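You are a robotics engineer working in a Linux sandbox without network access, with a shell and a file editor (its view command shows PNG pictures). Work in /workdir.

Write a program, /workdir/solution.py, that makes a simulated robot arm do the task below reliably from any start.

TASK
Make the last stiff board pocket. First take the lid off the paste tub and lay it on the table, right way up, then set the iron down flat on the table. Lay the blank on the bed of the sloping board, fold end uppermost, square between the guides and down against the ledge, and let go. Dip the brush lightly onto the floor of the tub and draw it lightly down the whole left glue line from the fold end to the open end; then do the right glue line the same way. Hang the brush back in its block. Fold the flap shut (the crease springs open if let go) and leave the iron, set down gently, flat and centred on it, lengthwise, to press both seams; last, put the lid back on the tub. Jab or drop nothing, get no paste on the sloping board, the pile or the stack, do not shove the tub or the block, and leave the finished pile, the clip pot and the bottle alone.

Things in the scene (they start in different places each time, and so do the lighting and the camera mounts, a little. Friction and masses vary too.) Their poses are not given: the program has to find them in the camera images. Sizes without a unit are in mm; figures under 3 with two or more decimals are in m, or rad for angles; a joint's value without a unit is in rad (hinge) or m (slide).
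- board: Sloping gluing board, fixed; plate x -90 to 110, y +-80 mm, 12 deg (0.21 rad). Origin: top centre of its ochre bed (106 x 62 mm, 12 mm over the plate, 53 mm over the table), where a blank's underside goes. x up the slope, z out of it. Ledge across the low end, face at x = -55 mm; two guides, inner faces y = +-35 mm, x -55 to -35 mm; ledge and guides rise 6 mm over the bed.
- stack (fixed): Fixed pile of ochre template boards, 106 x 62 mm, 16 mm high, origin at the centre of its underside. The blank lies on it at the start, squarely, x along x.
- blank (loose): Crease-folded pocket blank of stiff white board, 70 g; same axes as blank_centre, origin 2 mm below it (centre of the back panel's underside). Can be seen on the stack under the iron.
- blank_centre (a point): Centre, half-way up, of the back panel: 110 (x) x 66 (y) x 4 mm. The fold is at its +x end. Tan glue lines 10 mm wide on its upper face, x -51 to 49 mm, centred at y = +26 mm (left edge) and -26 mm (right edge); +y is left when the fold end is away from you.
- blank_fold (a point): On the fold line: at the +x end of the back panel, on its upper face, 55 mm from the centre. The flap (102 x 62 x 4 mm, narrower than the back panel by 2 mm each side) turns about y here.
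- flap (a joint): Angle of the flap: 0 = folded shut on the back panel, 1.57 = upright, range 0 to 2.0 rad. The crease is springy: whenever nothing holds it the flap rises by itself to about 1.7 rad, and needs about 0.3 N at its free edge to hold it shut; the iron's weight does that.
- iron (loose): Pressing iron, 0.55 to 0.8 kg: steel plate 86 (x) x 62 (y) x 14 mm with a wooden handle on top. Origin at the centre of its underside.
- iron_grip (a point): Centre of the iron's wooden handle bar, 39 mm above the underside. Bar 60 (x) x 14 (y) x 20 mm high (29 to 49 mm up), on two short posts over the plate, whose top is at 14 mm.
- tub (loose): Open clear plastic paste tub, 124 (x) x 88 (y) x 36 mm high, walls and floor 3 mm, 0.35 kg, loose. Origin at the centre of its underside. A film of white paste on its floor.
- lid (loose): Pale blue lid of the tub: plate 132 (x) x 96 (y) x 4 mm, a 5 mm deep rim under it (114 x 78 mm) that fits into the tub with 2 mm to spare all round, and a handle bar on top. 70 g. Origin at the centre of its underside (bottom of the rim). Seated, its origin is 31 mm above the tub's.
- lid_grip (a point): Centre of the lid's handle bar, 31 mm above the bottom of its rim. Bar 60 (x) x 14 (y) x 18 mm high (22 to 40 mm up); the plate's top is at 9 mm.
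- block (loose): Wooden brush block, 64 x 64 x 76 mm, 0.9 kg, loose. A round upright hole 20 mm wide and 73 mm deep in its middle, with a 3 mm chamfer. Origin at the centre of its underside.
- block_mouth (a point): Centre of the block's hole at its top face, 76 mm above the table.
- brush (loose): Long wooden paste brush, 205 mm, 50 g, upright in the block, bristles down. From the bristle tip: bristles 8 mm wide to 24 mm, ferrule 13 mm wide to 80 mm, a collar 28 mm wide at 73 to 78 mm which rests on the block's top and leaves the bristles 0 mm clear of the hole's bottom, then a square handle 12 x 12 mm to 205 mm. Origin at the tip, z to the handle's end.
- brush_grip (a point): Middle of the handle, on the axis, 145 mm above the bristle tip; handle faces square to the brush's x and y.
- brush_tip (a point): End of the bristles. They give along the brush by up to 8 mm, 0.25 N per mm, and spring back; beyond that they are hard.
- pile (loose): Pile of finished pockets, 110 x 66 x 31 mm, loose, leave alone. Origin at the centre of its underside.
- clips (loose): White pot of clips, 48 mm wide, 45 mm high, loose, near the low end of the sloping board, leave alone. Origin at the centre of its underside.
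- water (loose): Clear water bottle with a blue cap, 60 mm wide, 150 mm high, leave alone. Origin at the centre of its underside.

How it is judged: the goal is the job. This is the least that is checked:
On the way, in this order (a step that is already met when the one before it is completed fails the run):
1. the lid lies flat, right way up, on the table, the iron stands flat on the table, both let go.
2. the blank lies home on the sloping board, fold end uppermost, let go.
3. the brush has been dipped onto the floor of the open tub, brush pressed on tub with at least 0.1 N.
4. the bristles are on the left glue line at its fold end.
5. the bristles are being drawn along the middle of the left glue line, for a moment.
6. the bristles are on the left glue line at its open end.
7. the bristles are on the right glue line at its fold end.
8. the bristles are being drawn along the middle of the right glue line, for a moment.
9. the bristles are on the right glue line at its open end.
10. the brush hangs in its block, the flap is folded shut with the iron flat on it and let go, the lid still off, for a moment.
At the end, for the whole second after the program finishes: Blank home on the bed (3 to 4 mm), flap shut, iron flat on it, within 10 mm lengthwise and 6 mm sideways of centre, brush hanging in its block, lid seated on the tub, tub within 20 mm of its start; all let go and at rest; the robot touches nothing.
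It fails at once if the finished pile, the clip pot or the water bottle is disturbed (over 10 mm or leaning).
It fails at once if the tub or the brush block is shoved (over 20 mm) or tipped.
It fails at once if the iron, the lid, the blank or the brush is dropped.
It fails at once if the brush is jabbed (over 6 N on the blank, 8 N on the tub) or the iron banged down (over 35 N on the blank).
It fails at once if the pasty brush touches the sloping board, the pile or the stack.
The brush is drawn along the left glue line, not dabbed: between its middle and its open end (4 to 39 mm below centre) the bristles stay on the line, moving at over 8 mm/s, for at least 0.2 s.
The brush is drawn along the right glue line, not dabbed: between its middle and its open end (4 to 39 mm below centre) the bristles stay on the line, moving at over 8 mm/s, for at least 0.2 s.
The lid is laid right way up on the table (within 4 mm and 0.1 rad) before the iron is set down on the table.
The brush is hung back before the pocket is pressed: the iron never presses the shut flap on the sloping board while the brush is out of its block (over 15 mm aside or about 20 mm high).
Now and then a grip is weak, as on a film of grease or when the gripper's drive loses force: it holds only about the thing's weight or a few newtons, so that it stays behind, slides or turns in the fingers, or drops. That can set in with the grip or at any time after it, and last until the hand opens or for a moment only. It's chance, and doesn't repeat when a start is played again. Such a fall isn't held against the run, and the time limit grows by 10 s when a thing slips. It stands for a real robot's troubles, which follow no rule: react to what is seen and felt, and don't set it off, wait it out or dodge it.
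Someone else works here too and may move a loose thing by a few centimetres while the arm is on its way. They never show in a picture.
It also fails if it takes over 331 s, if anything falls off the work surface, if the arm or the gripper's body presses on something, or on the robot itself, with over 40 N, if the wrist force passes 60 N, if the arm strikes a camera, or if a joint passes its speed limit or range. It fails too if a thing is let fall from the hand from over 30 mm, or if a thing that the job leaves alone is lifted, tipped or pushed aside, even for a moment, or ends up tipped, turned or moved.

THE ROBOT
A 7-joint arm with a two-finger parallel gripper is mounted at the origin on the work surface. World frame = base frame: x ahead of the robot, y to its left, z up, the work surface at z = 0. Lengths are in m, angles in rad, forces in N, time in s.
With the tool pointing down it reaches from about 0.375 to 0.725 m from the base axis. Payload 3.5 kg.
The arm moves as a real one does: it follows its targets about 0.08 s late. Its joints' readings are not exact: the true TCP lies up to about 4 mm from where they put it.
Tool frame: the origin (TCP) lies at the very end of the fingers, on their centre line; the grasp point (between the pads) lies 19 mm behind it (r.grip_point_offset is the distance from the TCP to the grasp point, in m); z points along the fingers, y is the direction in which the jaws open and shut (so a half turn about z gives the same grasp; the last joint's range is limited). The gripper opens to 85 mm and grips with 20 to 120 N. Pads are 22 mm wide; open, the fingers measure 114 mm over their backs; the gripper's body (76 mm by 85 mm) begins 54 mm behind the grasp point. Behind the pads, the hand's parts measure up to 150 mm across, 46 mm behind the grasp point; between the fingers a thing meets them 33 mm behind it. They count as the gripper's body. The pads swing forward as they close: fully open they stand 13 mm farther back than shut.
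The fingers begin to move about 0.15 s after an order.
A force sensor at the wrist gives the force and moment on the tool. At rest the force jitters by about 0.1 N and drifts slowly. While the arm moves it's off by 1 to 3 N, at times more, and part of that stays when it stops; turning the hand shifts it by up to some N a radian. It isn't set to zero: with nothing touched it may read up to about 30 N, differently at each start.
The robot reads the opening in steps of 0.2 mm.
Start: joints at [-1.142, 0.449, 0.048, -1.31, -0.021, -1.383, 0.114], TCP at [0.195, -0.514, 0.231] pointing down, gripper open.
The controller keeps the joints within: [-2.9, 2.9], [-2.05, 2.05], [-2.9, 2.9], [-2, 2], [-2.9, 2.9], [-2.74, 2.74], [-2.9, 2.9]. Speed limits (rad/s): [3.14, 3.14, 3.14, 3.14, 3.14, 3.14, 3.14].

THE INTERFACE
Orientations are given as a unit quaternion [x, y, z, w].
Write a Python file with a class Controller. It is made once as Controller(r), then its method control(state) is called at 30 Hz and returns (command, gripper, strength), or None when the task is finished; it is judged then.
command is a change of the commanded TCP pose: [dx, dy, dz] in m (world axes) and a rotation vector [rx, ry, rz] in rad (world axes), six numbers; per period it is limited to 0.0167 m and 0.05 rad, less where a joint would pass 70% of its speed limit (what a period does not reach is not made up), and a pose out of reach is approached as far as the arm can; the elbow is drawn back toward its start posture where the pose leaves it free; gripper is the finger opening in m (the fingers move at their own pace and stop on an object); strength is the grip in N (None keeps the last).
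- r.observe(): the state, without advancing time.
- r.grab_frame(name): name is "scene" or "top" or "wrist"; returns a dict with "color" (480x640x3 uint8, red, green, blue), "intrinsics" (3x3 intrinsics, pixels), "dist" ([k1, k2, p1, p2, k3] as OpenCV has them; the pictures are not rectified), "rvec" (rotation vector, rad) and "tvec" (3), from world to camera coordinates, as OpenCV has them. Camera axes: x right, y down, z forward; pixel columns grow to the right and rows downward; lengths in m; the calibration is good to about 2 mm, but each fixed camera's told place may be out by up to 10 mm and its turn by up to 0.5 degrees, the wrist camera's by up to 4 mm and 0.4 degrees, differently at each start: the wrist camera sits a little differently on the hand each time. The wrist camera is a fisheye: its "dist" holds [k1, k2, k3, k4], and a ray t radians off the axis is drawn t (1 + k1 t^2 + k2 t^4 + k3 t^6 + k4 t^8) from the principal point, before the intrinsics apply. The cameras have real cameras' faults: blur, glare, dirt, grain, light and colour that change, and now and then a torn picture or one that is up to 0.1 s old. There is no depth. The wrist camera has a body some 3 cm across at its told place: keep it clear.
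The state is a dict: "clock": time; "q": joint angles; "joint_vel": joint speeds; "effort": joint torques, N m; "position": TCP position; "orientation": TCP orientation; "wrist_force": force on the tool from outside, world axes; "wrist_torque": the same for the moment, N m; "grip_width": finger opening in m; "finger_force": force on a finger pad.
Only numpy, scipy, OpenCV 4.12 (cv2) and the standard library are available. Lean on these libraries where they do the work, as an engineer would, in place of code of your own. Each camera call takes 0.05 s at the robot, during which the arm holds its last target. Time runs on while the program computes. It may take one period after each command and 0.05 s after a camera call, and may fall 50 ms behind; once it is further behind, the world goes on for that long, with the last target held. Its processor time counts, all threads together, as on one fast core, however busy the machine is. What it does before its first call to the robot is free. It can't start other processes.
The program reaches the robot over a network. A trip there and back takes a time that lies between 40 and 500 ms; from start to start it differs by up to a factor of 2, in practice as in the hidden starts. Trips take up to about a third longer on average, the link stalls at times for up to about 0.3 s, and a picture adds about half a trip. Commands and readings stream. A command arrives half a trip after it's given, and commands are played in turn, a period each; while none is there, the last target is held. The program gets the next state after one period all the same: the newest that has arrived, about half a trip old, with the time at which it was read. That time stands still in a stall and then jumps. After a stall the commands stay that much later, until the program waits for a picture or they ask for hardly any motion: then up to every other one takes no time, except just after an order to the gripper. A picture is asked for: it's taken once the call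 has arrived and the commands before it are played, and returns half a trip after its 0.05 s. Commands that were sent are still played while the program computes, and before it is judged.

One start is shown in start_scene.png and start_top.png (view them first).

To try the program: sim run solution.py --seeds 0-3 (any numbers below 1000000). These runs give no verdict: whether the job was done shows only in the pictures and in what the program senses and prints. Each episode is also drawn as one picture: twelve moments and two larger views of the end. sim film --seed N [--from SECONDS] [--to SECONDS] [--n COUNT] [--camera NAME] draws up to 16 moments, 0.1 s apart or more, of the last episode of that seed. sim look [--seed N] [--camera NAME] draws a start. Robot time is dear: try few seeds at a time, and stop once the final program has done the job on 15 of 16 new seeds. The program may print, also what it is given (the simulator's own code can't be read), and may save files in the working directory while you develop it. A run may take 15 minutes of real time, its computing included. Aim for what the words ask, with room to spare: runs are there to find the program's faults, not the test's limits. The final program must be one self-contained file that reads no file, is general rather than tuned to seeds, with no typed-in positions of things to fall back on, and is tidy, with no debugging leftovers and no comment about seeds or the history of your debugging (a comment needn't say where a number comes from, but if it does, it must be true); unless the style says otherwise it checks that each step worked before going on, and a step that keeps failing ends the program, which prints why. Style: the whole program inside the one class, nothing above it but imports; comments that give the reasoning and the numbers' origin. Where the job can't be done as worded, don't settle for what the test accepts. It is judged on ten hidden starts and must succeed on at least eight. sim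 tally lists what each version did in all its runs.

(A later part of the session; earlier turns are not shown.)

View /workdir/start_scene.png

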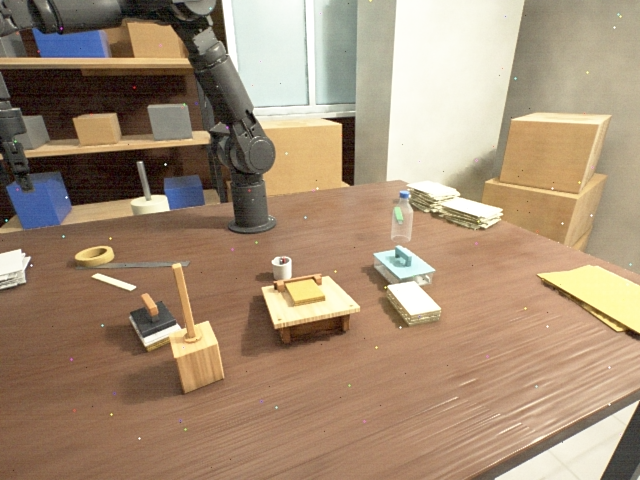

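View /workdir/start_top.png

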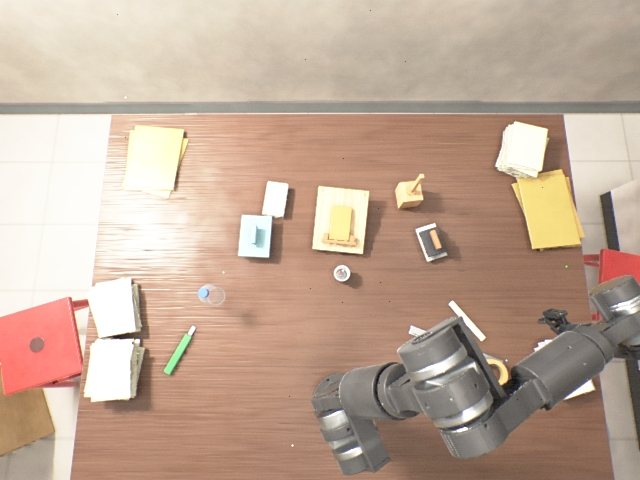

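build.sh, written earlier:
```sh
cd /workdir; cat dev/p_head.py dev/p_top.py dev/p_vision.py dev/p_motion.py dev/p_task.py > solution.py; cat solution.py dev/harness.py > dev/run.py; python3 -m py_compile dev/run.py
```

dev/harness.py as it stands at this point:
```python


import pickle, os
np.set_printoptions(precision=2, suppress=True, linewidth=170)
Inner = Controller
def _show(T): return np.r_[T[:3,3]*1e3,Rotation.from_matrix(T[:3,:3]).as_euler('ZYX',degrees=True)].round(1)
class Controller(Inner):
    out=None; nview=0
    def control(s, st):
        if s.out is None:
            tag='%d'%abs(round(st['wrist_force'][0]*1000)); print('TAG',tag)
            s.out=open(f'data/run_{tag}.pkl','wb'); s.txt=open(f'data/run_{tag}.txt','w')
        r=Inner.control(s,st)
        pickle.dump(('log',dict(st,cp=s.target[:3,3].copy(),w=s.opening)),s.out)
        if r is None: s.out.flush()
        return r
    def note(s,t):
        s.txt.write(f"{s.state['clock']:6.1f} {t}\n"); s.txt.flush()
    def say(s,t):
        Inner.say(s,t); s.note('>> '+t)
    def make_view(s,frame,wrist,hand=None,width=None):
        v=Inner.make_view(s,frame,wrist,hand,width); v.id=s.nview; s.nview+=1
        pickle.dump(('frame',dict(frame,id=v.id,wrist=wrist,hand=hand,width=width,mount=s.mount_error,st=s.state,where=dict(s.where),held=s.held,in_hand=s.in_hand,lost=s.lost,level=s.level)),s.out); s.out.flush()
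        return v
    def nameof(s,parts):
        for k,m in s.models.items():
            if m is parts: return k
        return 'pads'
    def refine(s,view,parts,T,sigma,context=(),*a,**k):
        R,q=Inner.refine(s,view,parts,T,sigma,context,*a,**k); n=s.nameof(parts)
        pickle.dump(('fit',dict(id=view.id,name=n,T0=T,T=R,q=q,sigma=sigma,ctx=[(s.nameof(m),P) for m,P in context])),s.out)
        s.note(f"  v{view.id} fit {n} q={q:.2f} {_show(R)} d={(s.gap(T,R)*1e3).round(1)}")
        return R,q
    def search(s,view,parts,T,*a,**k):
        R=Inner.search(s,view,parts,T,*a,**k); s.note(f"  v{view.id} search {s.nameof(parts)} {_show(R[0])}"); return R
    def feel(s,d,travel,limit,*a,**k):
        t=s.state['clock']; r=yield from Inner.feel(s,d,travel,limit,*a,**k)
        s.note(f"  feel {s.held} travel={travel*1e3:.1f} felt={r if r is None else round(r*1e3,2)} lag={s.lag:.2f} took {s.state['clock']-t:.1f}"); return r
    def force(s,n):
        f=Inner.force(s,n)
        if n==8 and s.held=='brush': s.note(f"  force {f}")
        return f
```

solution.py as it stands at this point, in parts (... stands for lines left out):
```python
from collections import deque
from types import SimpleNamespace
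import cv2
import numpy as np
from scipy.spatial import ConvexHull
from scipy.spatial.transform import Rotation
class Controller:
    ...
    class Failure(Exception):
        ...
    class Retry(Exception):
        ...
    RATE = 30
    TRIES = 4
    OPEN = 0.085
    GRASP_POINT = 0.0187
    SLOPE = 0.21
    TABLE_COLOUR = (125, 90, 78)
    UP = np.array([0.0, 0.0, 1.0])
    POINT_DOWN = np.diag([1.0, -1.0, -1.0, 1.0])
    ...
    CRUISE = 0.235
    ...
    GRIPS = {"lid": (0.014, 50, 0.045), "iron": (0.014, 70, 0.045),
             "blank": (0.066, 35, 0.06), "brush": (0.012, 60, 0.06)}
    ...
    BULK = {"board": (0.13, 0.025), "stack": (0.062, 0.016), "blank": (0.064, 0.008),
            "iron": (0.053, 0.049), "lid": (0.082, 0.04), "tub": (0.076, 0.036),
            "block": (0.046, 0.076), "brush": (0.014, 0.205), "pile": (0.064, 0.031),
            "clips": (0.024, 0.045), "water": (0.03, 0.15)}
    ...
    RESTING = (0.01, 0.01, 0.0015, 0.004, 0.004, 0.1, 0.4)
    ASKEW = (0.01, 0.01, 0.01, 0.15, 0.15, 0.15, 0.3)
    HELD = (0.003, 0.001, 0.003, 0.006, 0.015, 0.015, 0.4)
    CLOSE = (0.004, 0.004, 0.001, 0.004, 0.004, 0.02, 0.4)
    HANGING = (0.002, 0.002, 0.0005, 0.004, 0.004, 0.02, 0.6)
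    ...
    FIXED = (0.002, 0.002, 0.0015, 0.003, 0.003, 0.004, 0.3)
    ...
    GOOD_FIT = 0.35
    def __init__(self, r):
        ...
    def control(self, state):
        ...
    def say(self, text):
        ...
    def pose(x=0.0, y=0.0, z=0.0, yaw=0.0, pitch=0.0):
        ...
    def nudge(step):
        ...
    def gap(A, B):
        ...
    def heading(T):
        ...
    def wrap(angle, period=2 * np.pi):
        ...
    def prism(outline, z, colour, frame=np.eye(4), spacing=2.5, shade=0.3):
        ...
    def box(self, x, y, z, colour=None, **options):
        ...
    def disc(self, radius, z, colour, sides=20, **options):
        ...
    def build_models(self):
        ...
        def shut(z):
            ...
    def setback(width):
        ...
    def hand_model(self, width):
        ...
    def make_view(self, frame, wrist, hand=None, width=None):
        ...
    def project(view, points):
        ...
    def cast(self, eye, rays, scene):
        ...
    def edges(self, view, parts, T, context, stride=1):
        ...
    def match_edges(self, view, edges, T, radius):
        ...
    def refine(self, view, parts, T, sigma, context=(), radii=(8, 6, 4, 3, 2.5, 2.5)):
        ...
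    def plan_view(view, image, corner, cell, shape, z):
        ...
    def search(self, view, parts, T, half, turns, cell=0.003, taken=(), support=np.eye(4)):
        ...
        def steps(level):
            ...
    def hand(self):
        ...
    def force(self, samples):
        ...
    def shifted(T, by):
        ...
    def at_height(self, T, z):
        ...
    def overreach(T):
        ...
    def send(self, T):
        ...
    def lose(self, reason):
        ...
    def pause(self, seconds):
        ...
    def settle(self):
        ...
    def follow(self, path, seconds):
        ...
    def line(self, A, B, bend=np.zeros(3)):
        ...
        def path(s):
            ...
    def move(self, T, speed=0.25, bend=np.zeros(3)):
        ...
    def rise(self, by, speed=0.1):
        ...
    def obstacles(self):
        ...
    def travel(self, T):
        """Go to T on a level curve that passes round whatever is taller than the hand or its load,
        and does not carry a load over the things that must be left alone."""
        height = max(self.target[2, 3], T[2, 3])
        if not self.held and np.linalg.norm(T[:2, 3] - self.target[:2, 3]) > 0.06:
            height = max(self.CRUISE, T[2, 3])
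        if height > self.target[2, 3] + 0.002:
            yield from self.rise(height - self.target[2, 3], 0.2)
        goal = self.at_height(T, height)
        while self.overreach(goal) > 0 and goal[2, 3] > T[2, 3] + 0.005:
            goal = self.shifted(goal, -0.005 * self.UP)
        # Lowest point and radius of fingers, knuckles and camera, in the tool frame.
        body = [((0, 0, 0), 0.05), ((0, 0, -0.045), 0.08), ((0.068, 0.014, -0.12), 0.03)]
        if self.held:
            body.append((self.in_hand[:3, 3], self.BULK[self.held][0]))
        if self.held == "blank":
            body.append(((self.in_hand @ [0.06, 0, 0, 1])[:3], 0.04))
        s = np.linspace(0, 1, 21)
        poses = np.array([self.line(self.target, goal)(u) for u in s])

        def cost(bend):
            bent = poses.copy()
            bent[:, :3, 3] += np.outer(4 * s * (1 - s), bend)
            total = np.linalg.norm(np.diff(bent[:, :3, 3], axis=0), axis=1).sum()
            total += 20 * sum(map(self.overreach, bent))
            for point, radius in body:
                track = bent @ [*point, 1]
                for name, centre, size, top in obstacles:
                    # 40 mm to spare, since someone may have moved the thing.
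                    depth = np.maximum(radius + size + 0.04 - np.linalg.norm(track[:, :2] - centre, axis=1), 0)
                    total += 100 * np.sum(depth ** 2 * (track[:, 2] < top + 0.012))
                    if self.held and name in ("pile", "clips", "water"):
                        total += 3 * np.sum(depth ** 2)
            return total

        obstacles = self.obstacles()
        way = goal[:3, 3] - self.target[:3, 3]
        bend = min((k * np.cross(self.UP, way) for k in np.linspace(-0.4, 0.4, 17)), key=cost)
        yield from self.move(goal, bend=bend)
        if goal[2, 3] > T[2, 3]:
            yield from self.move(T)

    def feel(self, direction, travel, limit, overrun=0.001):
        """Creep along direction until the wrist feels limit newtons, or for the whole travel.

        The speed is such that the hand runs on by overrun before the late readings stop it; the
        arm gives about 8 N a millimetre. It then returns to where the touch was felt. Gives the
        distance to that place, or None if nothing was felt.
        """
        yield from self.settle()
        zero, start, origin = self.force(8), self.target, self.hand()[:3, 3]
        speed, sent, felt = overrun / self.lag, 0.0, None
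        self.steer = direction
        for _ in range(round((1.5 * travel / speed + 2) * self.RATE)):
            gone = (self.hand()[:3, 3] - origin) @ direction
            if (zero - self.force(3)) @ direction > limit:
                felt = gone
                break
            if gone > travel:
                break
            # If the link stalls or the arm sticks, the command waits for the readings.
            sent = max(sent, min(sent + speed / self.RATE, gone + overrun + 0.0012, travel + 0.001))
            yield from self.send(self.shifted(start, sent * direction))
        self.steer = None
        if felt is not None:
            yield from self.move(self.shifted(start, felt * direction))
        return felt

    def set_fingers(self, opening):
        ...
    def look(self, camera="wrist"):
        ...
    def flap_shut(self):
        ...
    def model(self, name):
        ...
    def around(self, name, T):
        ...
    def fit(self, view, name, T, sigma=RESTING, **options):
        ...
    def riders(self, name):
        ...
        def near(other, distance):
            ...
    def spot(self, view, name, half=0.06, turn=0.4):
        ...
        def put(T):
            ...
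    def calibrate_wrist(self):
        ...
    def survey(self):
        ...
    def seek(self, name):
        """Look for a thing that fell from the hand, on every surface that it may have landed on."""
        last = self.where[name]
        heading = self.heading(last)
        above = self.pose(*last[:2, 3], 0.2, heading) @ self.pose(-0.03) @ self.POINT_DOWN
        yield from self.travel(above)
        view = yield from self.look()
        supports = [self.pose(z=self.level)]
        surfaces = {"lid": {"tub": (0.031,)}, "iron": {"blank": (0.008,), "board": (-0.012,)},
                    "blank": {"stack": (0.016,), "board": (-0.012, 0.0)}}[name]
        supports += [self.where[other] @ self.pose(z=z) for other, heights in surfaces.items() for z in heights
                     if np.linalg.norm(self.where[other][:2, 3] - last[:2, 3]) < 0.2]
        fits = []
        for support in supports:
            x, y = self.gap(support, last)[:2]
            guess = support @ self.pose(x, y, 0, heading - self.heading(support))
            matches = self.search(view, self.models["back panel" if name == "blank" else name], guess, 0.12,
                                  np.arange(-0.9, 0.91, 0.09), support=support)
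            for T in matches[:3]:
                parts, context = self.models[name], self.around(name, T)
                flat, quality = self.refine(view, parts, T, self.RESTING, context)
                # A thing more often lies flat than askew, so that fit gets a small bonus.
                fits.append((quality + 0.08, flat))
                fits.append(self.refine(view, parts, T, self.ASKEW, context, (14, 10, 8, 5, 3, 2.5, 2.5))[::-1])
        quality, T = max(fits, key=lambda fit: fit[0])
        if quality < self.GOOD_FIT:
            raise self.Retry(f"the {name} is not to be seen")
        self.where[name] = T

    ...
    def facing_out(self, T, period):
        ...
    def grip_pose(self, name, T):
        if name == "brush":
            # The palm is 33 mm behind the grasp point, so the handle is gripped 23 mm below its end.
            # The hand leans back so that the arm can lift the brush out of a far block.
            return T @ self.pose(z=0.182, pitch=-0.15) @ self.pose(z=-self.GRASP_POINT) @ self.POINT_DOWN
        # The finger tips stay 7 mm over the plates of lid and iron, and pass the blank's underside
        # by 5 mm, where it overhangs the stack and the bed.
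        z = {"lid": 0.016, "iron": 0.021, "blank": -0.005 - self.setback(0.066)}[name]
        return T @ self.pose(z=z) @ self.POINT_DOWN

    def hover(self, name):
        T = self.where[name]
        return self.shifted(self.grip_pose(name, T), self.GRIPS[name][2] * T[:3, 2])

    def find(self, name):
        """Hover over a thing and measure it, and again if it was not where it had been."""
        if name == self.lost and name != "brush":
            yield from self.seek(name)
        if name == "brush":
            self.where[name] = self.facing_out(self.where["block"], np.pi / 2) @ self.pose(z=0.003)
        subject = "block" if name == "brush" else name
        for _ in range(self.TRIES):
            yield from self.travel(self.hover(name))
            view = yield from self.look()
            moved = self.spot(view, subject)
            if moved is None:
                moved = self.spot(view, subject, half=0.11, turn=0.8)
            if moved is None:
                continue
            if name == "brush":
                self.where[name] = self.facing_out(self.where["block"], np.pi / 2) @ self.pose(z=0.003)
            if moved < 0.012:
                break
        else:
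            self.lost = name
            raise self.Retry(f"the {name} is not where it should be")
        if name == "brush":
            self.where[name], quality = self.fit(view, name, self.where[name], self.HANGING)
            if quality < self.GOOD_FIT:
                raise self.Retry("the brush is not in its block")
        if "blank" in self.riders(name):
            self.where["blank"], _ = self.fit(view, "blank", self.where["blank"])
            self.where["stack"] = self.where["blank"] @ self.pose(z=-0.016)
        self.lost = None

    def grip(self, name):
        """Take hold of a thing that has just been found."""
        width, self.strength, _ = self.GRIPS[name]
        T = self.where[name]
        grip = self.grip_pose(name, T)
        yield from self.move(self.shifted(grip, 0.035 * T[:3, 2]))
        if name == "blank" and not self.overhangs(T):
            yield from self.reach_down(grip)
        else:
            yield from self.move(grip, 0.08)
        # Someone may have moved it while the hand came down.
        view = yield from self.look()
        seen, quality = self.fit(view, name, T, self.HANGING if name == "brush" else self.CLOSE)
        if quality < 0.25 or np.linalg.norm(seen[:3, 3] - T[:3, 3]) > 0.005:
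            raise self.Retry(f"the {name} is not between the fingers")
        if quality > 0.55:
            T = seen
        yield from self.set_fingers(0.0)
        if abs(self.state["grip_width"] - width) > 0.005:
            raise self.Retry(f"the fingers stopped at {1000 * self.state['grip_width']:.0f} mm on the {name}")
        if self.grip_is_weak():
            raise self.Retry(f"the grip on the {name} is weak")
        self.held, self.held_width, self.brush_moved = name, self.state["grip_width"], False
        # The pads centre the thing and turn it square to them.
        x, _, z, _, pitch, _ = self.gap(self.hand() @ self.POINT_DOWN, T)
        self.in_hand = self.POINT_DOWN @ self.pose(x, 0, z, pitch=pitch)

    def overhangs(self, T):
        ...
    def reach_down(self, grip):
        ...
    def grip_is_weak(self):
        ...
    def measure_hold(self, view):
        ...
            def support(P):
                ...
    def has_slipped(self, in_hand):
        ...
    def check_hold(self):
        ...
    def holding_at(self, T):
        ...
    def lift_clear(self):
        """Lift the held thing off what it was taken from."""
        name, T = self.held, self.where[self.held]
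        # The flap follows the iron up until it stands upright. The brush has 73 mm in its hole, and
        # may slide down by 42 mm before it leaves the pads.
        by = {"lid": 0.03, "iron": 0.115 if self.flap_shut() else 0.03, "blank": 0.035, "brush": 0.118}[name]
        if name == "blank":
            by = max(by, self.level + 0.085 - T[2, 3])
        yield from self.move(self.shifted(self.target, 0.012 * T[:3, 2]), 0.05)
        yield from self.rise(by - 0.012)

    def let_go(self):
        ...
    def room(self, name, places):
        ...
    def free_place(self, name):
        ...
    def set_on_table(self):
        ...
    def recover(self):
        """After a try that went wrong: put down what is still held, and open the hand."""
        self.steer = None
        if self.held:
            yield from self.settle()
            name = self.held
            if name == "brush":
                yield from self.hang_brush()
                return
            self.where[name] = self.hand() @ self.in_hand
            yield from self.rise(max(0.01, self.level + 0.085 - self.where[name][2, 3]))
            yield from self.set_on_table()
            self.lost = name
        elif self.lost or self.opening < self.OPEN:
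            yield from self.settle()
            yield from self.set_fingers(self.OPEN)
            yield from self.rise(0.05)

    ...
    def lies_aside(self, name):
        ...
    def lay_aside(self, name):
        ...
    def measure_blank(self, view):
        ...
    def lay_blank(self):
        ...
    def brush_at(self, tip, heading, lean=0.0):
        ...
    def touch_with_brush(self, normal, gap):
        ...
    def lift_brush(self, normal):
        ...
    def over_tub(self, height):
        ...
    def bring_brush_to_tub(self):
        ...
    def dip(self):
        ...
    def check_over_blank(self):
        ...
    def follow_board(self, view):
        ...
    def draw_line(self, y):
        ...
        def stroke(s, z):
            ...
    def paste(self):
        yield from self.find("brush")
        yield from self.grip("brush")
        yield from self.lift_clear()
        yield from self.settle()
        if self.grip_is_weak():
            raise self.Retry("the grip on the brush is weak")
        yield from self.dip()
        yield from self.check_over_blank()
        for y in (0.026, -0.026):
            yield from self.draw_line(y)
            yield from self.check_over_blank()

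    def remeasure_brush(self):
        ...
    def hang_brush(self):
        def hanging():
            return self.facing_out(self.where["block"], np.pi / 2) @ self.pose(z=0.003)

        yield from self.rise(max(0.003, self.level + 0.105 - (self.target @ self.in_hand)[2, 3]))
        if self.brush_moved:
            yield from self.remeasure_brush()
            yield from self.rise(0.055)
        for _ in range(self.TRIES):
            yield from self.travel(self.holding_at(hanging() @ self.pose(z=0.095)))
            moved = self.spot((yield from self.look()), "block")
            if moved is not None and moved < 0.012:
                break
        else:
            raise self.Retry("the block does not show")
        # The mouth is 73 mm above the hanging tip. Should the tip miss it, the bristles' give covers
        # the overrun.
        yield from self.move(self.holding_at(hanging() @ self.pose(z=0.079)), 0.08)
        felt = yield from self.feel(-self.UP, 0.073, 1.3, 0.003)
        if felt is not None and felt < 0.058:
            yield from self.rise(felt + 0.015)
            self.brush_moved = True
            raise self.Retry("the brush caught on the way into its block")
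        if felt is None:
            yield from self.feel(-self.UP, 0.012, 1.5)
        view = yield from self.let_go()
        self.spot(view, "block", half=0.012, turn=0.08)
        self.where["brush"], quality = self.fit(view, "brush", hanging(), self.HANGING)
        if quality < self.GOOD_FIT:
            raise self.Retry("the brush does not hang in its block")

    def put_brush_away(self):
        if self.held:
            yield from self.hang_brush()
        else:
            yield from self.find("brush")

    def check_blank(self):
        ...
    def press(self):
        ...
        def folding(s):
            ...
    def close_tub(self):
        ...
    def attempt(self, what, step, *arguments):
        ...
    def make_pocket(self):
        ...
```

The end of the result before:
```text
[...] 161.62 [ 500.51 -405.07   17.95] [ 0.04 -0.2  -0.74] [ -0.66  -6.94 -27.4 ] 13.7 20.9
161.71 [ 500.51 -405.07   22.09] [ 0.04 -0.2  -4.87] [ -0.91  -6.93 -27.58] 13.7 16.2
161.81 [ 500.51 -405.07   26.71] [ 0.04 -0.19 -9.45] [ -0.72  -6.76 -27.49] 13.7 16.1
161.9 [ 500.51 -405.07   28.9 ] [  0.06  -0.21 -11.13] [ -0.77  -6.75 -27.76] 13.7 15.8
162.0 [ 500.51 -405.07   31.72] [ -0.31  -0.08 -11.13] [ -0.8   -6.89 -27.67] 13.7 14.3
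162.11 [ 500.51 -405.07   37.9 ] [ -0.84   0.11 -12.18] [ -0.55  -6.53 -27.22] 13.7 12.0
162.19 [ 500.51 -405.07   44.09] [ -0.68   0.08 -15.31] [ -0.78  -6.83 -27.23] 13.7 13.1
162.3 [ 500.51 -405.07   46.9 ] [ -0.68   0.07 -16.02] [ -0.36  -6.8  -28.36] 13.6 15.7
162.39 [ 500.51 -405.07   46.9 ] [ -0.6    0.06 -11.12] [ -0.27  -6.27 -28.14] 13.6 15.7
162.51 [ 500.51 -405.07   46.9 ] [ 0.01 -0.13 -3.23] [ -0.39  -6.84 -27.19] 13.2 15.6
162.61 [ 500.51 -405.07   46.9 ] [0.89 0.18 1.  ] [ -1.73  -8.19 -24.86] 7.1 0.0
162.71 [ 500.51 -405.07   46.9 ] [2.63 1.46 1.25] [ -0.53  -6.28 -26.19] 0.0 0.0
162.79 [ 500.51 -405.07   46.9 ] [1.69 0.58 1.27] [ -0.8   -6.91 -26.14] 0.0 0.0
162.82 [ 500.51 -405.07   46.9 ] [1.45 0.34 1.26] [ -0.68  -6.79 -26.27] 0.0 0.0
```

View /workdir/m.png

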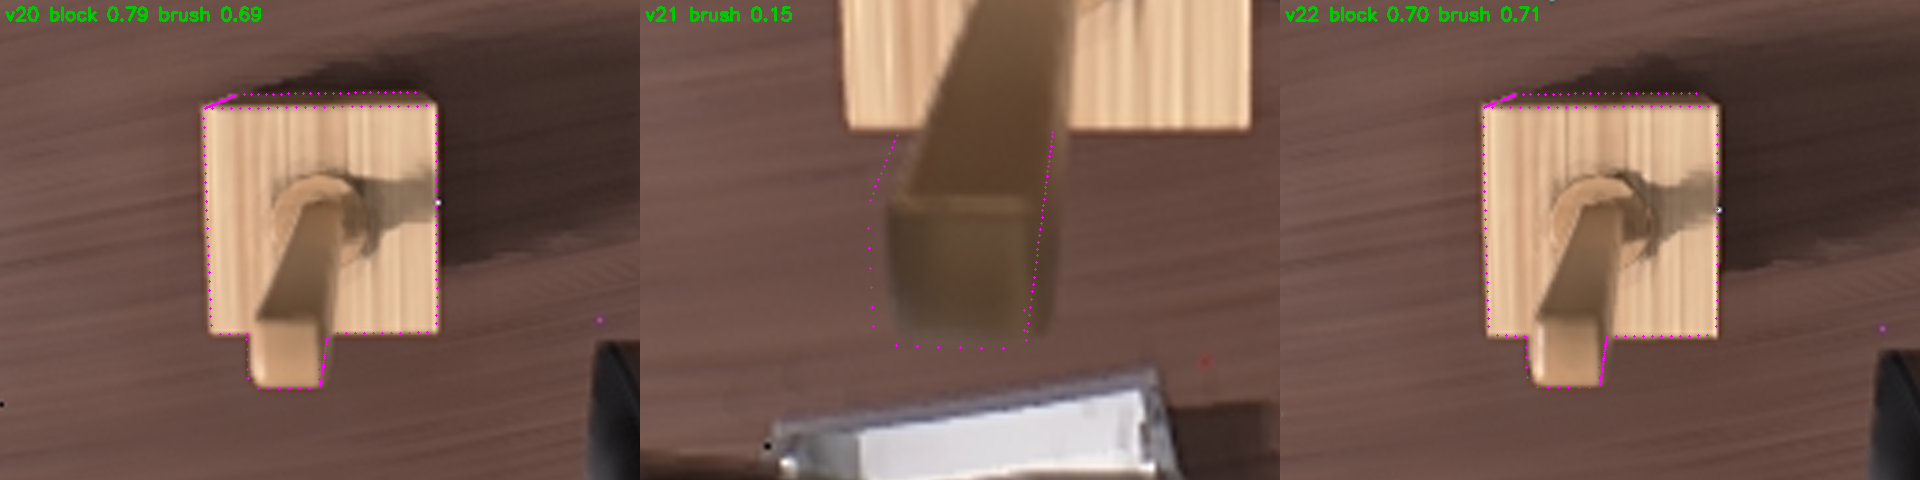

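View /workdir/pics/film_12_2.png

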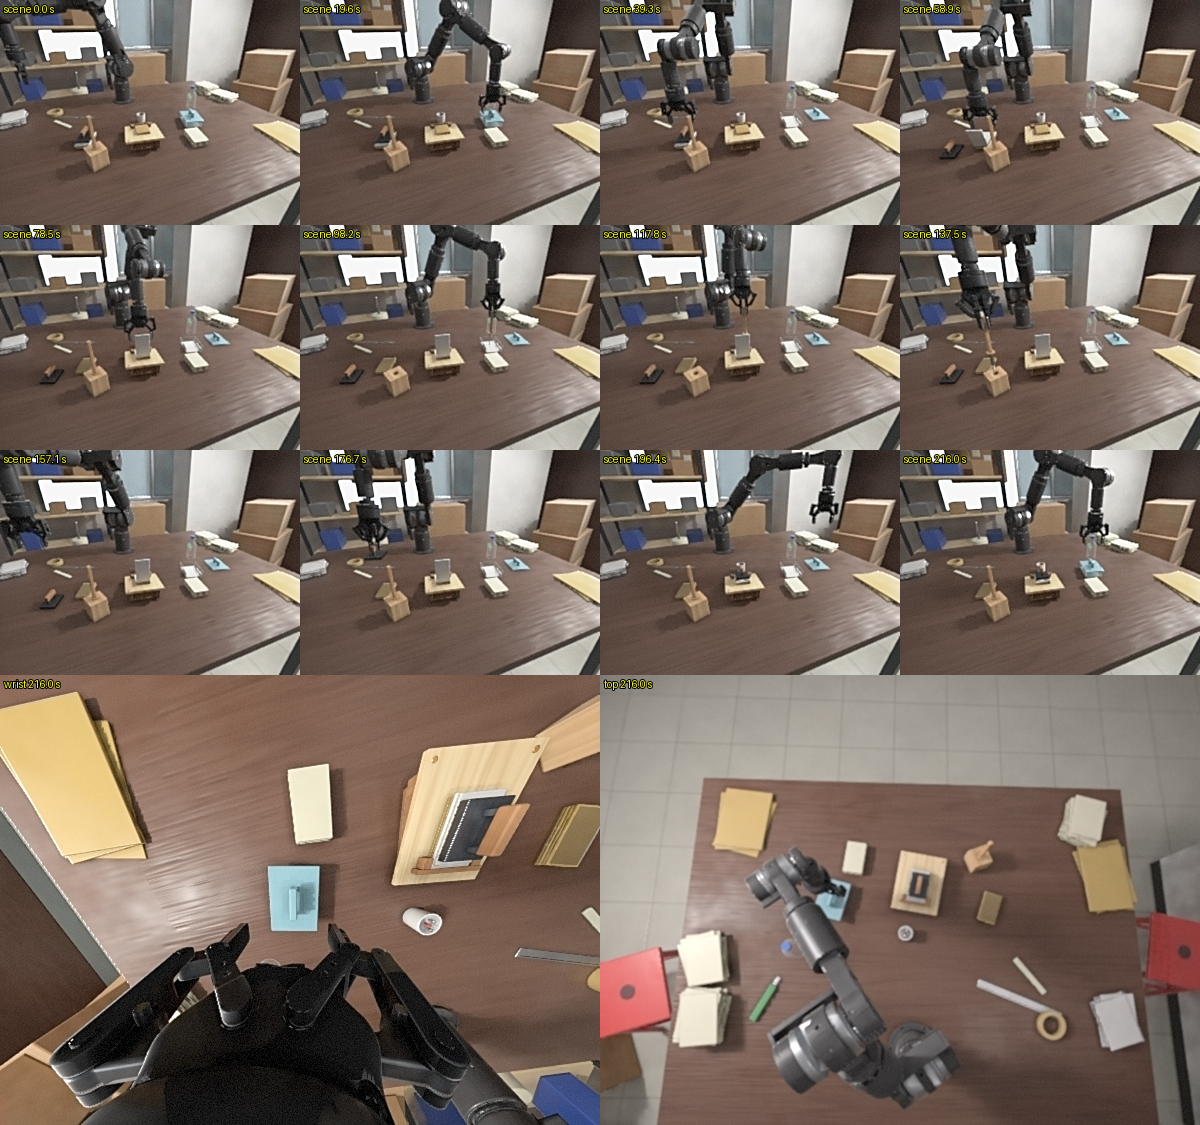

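```bash
cd /workdir; python3 - <<'E'
exec(open('dev/ed.py').read())
sub(Mo,'''                # A thing more often lies flat than askew, so that fit gets a small bonus.
                fits.append((quality + 0.08, flat))
                fits.append(self.refine(view, parts, T, self.ASKEW, context, (14, 10, 8, 5, 3, 2.5, 2.5))[::-1])
''','''                fits.append((quality, flat))
                # It can lie askew only on or against something, and a freer fit must earn its freedom.
                if self.room(name, T[:2, 3]) < 0:
                    askew, quality = self.refine(view, parts, T, self.ASKEW, context, (14, 10, 8, 5, 3, 2.5, 2.5))
                    fits.append((quality - 0.12, askew))
''','''        yield from self.move(goal, bend=bend)''','''        yield from self.move(goal, 0.25 if self.held else 0.35, bend)''')
sub(Ta,'''            self.where[name], quality = self.fit(view, name, self.where[name], self.HANGING)
            if quality < self.GOOD_FIT:
                raise self.Retry("the brush is not in its block")
''','''            self.see_hanging(view)
''','''    def find(self, name):''','''    def hanging(self):
        """The brush's pose when it hangs squarely in the middle of its block."""
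        return self.facing_out(self.where["block"], np.pi / 2) @ self.pose(z=0.003)

    def see_hanging(self, view):
        """Fit the brush in its block. Gives whether it shows; in the hand's shadow it may not."""
        T, quality = self.fit(view, "brush", self.hanging(), self.HANGING)
        self.where["brush"] = T if quality > 0.55 else self.hanging()
        return quality > 0.55

    def find(self, name):''',
'''        if name == "brush":
            self.where[name] = self.facing_out(self.where["block"], np.pi / 2) @ self.pose(z=0.003)
        subject''','''        if name == "brush":
            self.where[name] = self.hanging()
        subject''',
'''                self.where[name] = self.facing_out(self.where["block"], np.pi / 2) @ self.pose(z=0.003)
''','''                self.where[name] = self.hanging()
''',
'''        seen, quality = self.fit(view, name, T, self.HANGING if name == "brush" else self.CLOSE)
        if quality < 0.25 or np.linalg.norm(seen[:3, 3] - T[:3, 3]) > 0.005:
            raise self.Retry(f"the {name} is not between the fingers")
        if quality > 0.55:
            T = seen
''','''        subject = "block" if name == "brush" else name
        seen, quality = self.fit(view, subject, self.where[subject], self.CLOSE)
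        if quality < 0.25 or np.linalg.norm(self.gap(self.where[subject], seen)[:3]) > 0.005:
            raise self.Retry(f"the {name} is not between the fingers")
        if quality > 0.55:
            T = self.shifted(T, seen[:3, 3] - self.where[subject][:3, 3])
''',
'''        yield from self.rise(by - 0.012)
''','''        yield from self.settle()
        if self.grip_is_weak():
            yield from self.feel(-T[:3, 2], 0.012, 2.0, 0.0015)
            self.lose(f"the grip on the {name} is weak")
        yield from self.rise(by - 0.012)
''',
'''        def hanging():
            return self.facing_out(self.where["block"], np.pi / 2) @ self.pose(z=0.003)

''','',"self.holding_at(hanging() @ self.pose(z=0.095))","self.holding_at(self.hanging() @ self.pose(z=0.095))",
"self.holding_at(hanging() @ self.pose(z=0.079))","self.holding_at(self.hanging() @ self.pose(z=0.079))",
'''            yield from self.feel(-self.UP, 0.012, 1.5)
        view = yield from self.let_go()
        self.spot(view, "block", half=0.012, turn=0.08)
        self.where["brush"], quality = self.fit(view, "brush", hanging(), self.HANGING)
        if quality < self.GOOD_FIT:
            raise self.Retry("the brush does not hang in its block")
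''','''            felt = yield from self.feel(-self.UP, 0.012, 1.5)
        view = yield from self.let_go()
        self.spot(view, "block", half=0.012, turn=0.08)
        if not self.see_hanging(view) and felt is None:
            raise self.Retry("the brush does not hang in its block")
''','''            yield from self.find("brush")

    def check_blank''','''            # It has left the fingers, and may have dropped into its hole: if so, it can be gripped there.
            yield from self.find("brush")
            yield from self.grip("brush")
            yield from self.let_go()

    def check_blank''')
sub('dev/harness.py',"    def force(s,n):",'''    def follow(s,path,seconds):
        if s.held=='brush' and s.steer is not None:
            F=[];E=[]; B=s.where['blank']
            for c in Inner.follow(s,path,seconds):
                yield c; F.append(Inner.force(s,3)); E.append(s.gap(B,s.hand()@s.in_hand)[:3]*1e3)
            s.note(f"  stroke Fn {((np.array(F)-s.zero)@B[:3,2])[5::12]} y {np.array(E)[5::12,1]} z {np.array(E)[5::12,2]}")
        else: yield from Inner.follow(s,path,seconds)
    def touch_with_brush(s,*a):
        s.zero=None; return (yield from Inner.touch_with_brush(s,*a))
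    zero=0
    def force(s,n):''','''s.note(f"  force {f}")''','''
            s.note(f"  force {f}")
            if s.zero is None: s.zero=f''')
E
sh dev/build.sh; time sim run dev/run.py --seeds 5-8
```

```text
seed 5: ran (223.92 s, 3.04 s of it while the program computed)
  peaks (forces smoothed over 0.04 s; joint_speed as a share of its limit): {'wrist_N': 10.68, 'joint_speed': 0.28}
  printed:
    TAG 4317
      12.7 s  done: find the things
      34.1 s  done: lay the lid on the table
      57.2 s  done: set the iron on the table
      84.7 s  done: lay the blank on the bed
     141.8 s  done: paste both lines
     168.2 s  done: hang up the brush
     193.1 s  done: press the pocket
     220.7 s  done: close the tub
     222.3 s  the pocket is made
seed 6: ran (217.83 s, 3.32 s of it while the program computed)
  peaks (forces smoothed over 0.04 s; joint_speed as a share of its limit): {'wrist_N': 10.73, 'joint_speed': 0.29}
  printed:
    TAG 9668
      12.1 s  done: find the things
      32.7 s  done: lay the lid on the table
      55.3 s  done: set the iron on the table
      82.1 s  done: lay the blank on the bed
     135.9 s  done: paste both lines
     159.6 s  done: hang up the brush
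     188.0 s  done: press the pocket
     214.7 s  done: close the tub
     216.2 s  the pocket is made
seed 7: ran (228.67 s, 3.1 s of it while the program computed)
  peaks (forces smoothed over 0.04 s; joint_speed as a share of its limit): {'wrist_N': 13.47, 'joint_speed': 0.32}
  printed:
    TAG 5062
      12.8 s  done: find the things
      34.1 s  done: lay the lid on the table
      57.0 s  done: set the iron on the table
      85.7 s  done: lay the blank on the bed
     145.4 s  done: paste both lines
     172.8 s  done: hang up the brush
     199.1 s  done: press the pocket
     225.6 s  done: close the tub
     227.1 s  the pocket is made
seed 8: ran (249.38 s, 3.71 s of it while the program computed)
  peaks (forces smoothed over 0.04 s; joint_speed as a share of its limit): {'wrist_N': 9.45, 'joint_speed': 0.24}
  printed:
    TAG 295
      12.4 s  done: find the things
      32.1 s  done: lay the lid on the table
      56.1 s  done: set the iron on the table
      66.3 s  try 1 to lay the blank on the bed failed: the blank has moved in the fingers
     114.8 s  done: lay the blank on the bed
     168.2 s  done: paste both lines
     192.3 s  done: hang up the brush
     220.7 s  done: press the pocket
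     246.4 s  done: close the tub
     247.9 s  the pocket is made
seed 5 drawn, picture: /workdir/pics/film_16_5.png
seed 6 drawn, picture: /workdir/pics/film_16_6.png
seed 7 drawn, picture: /workdir/pics/film_16_7.png
seed 8 drawn, picture: /workdir/pics/film_16_8.png
4 run

real	7m49.128s
user	0m0.051s
sys	0m0.001s
```

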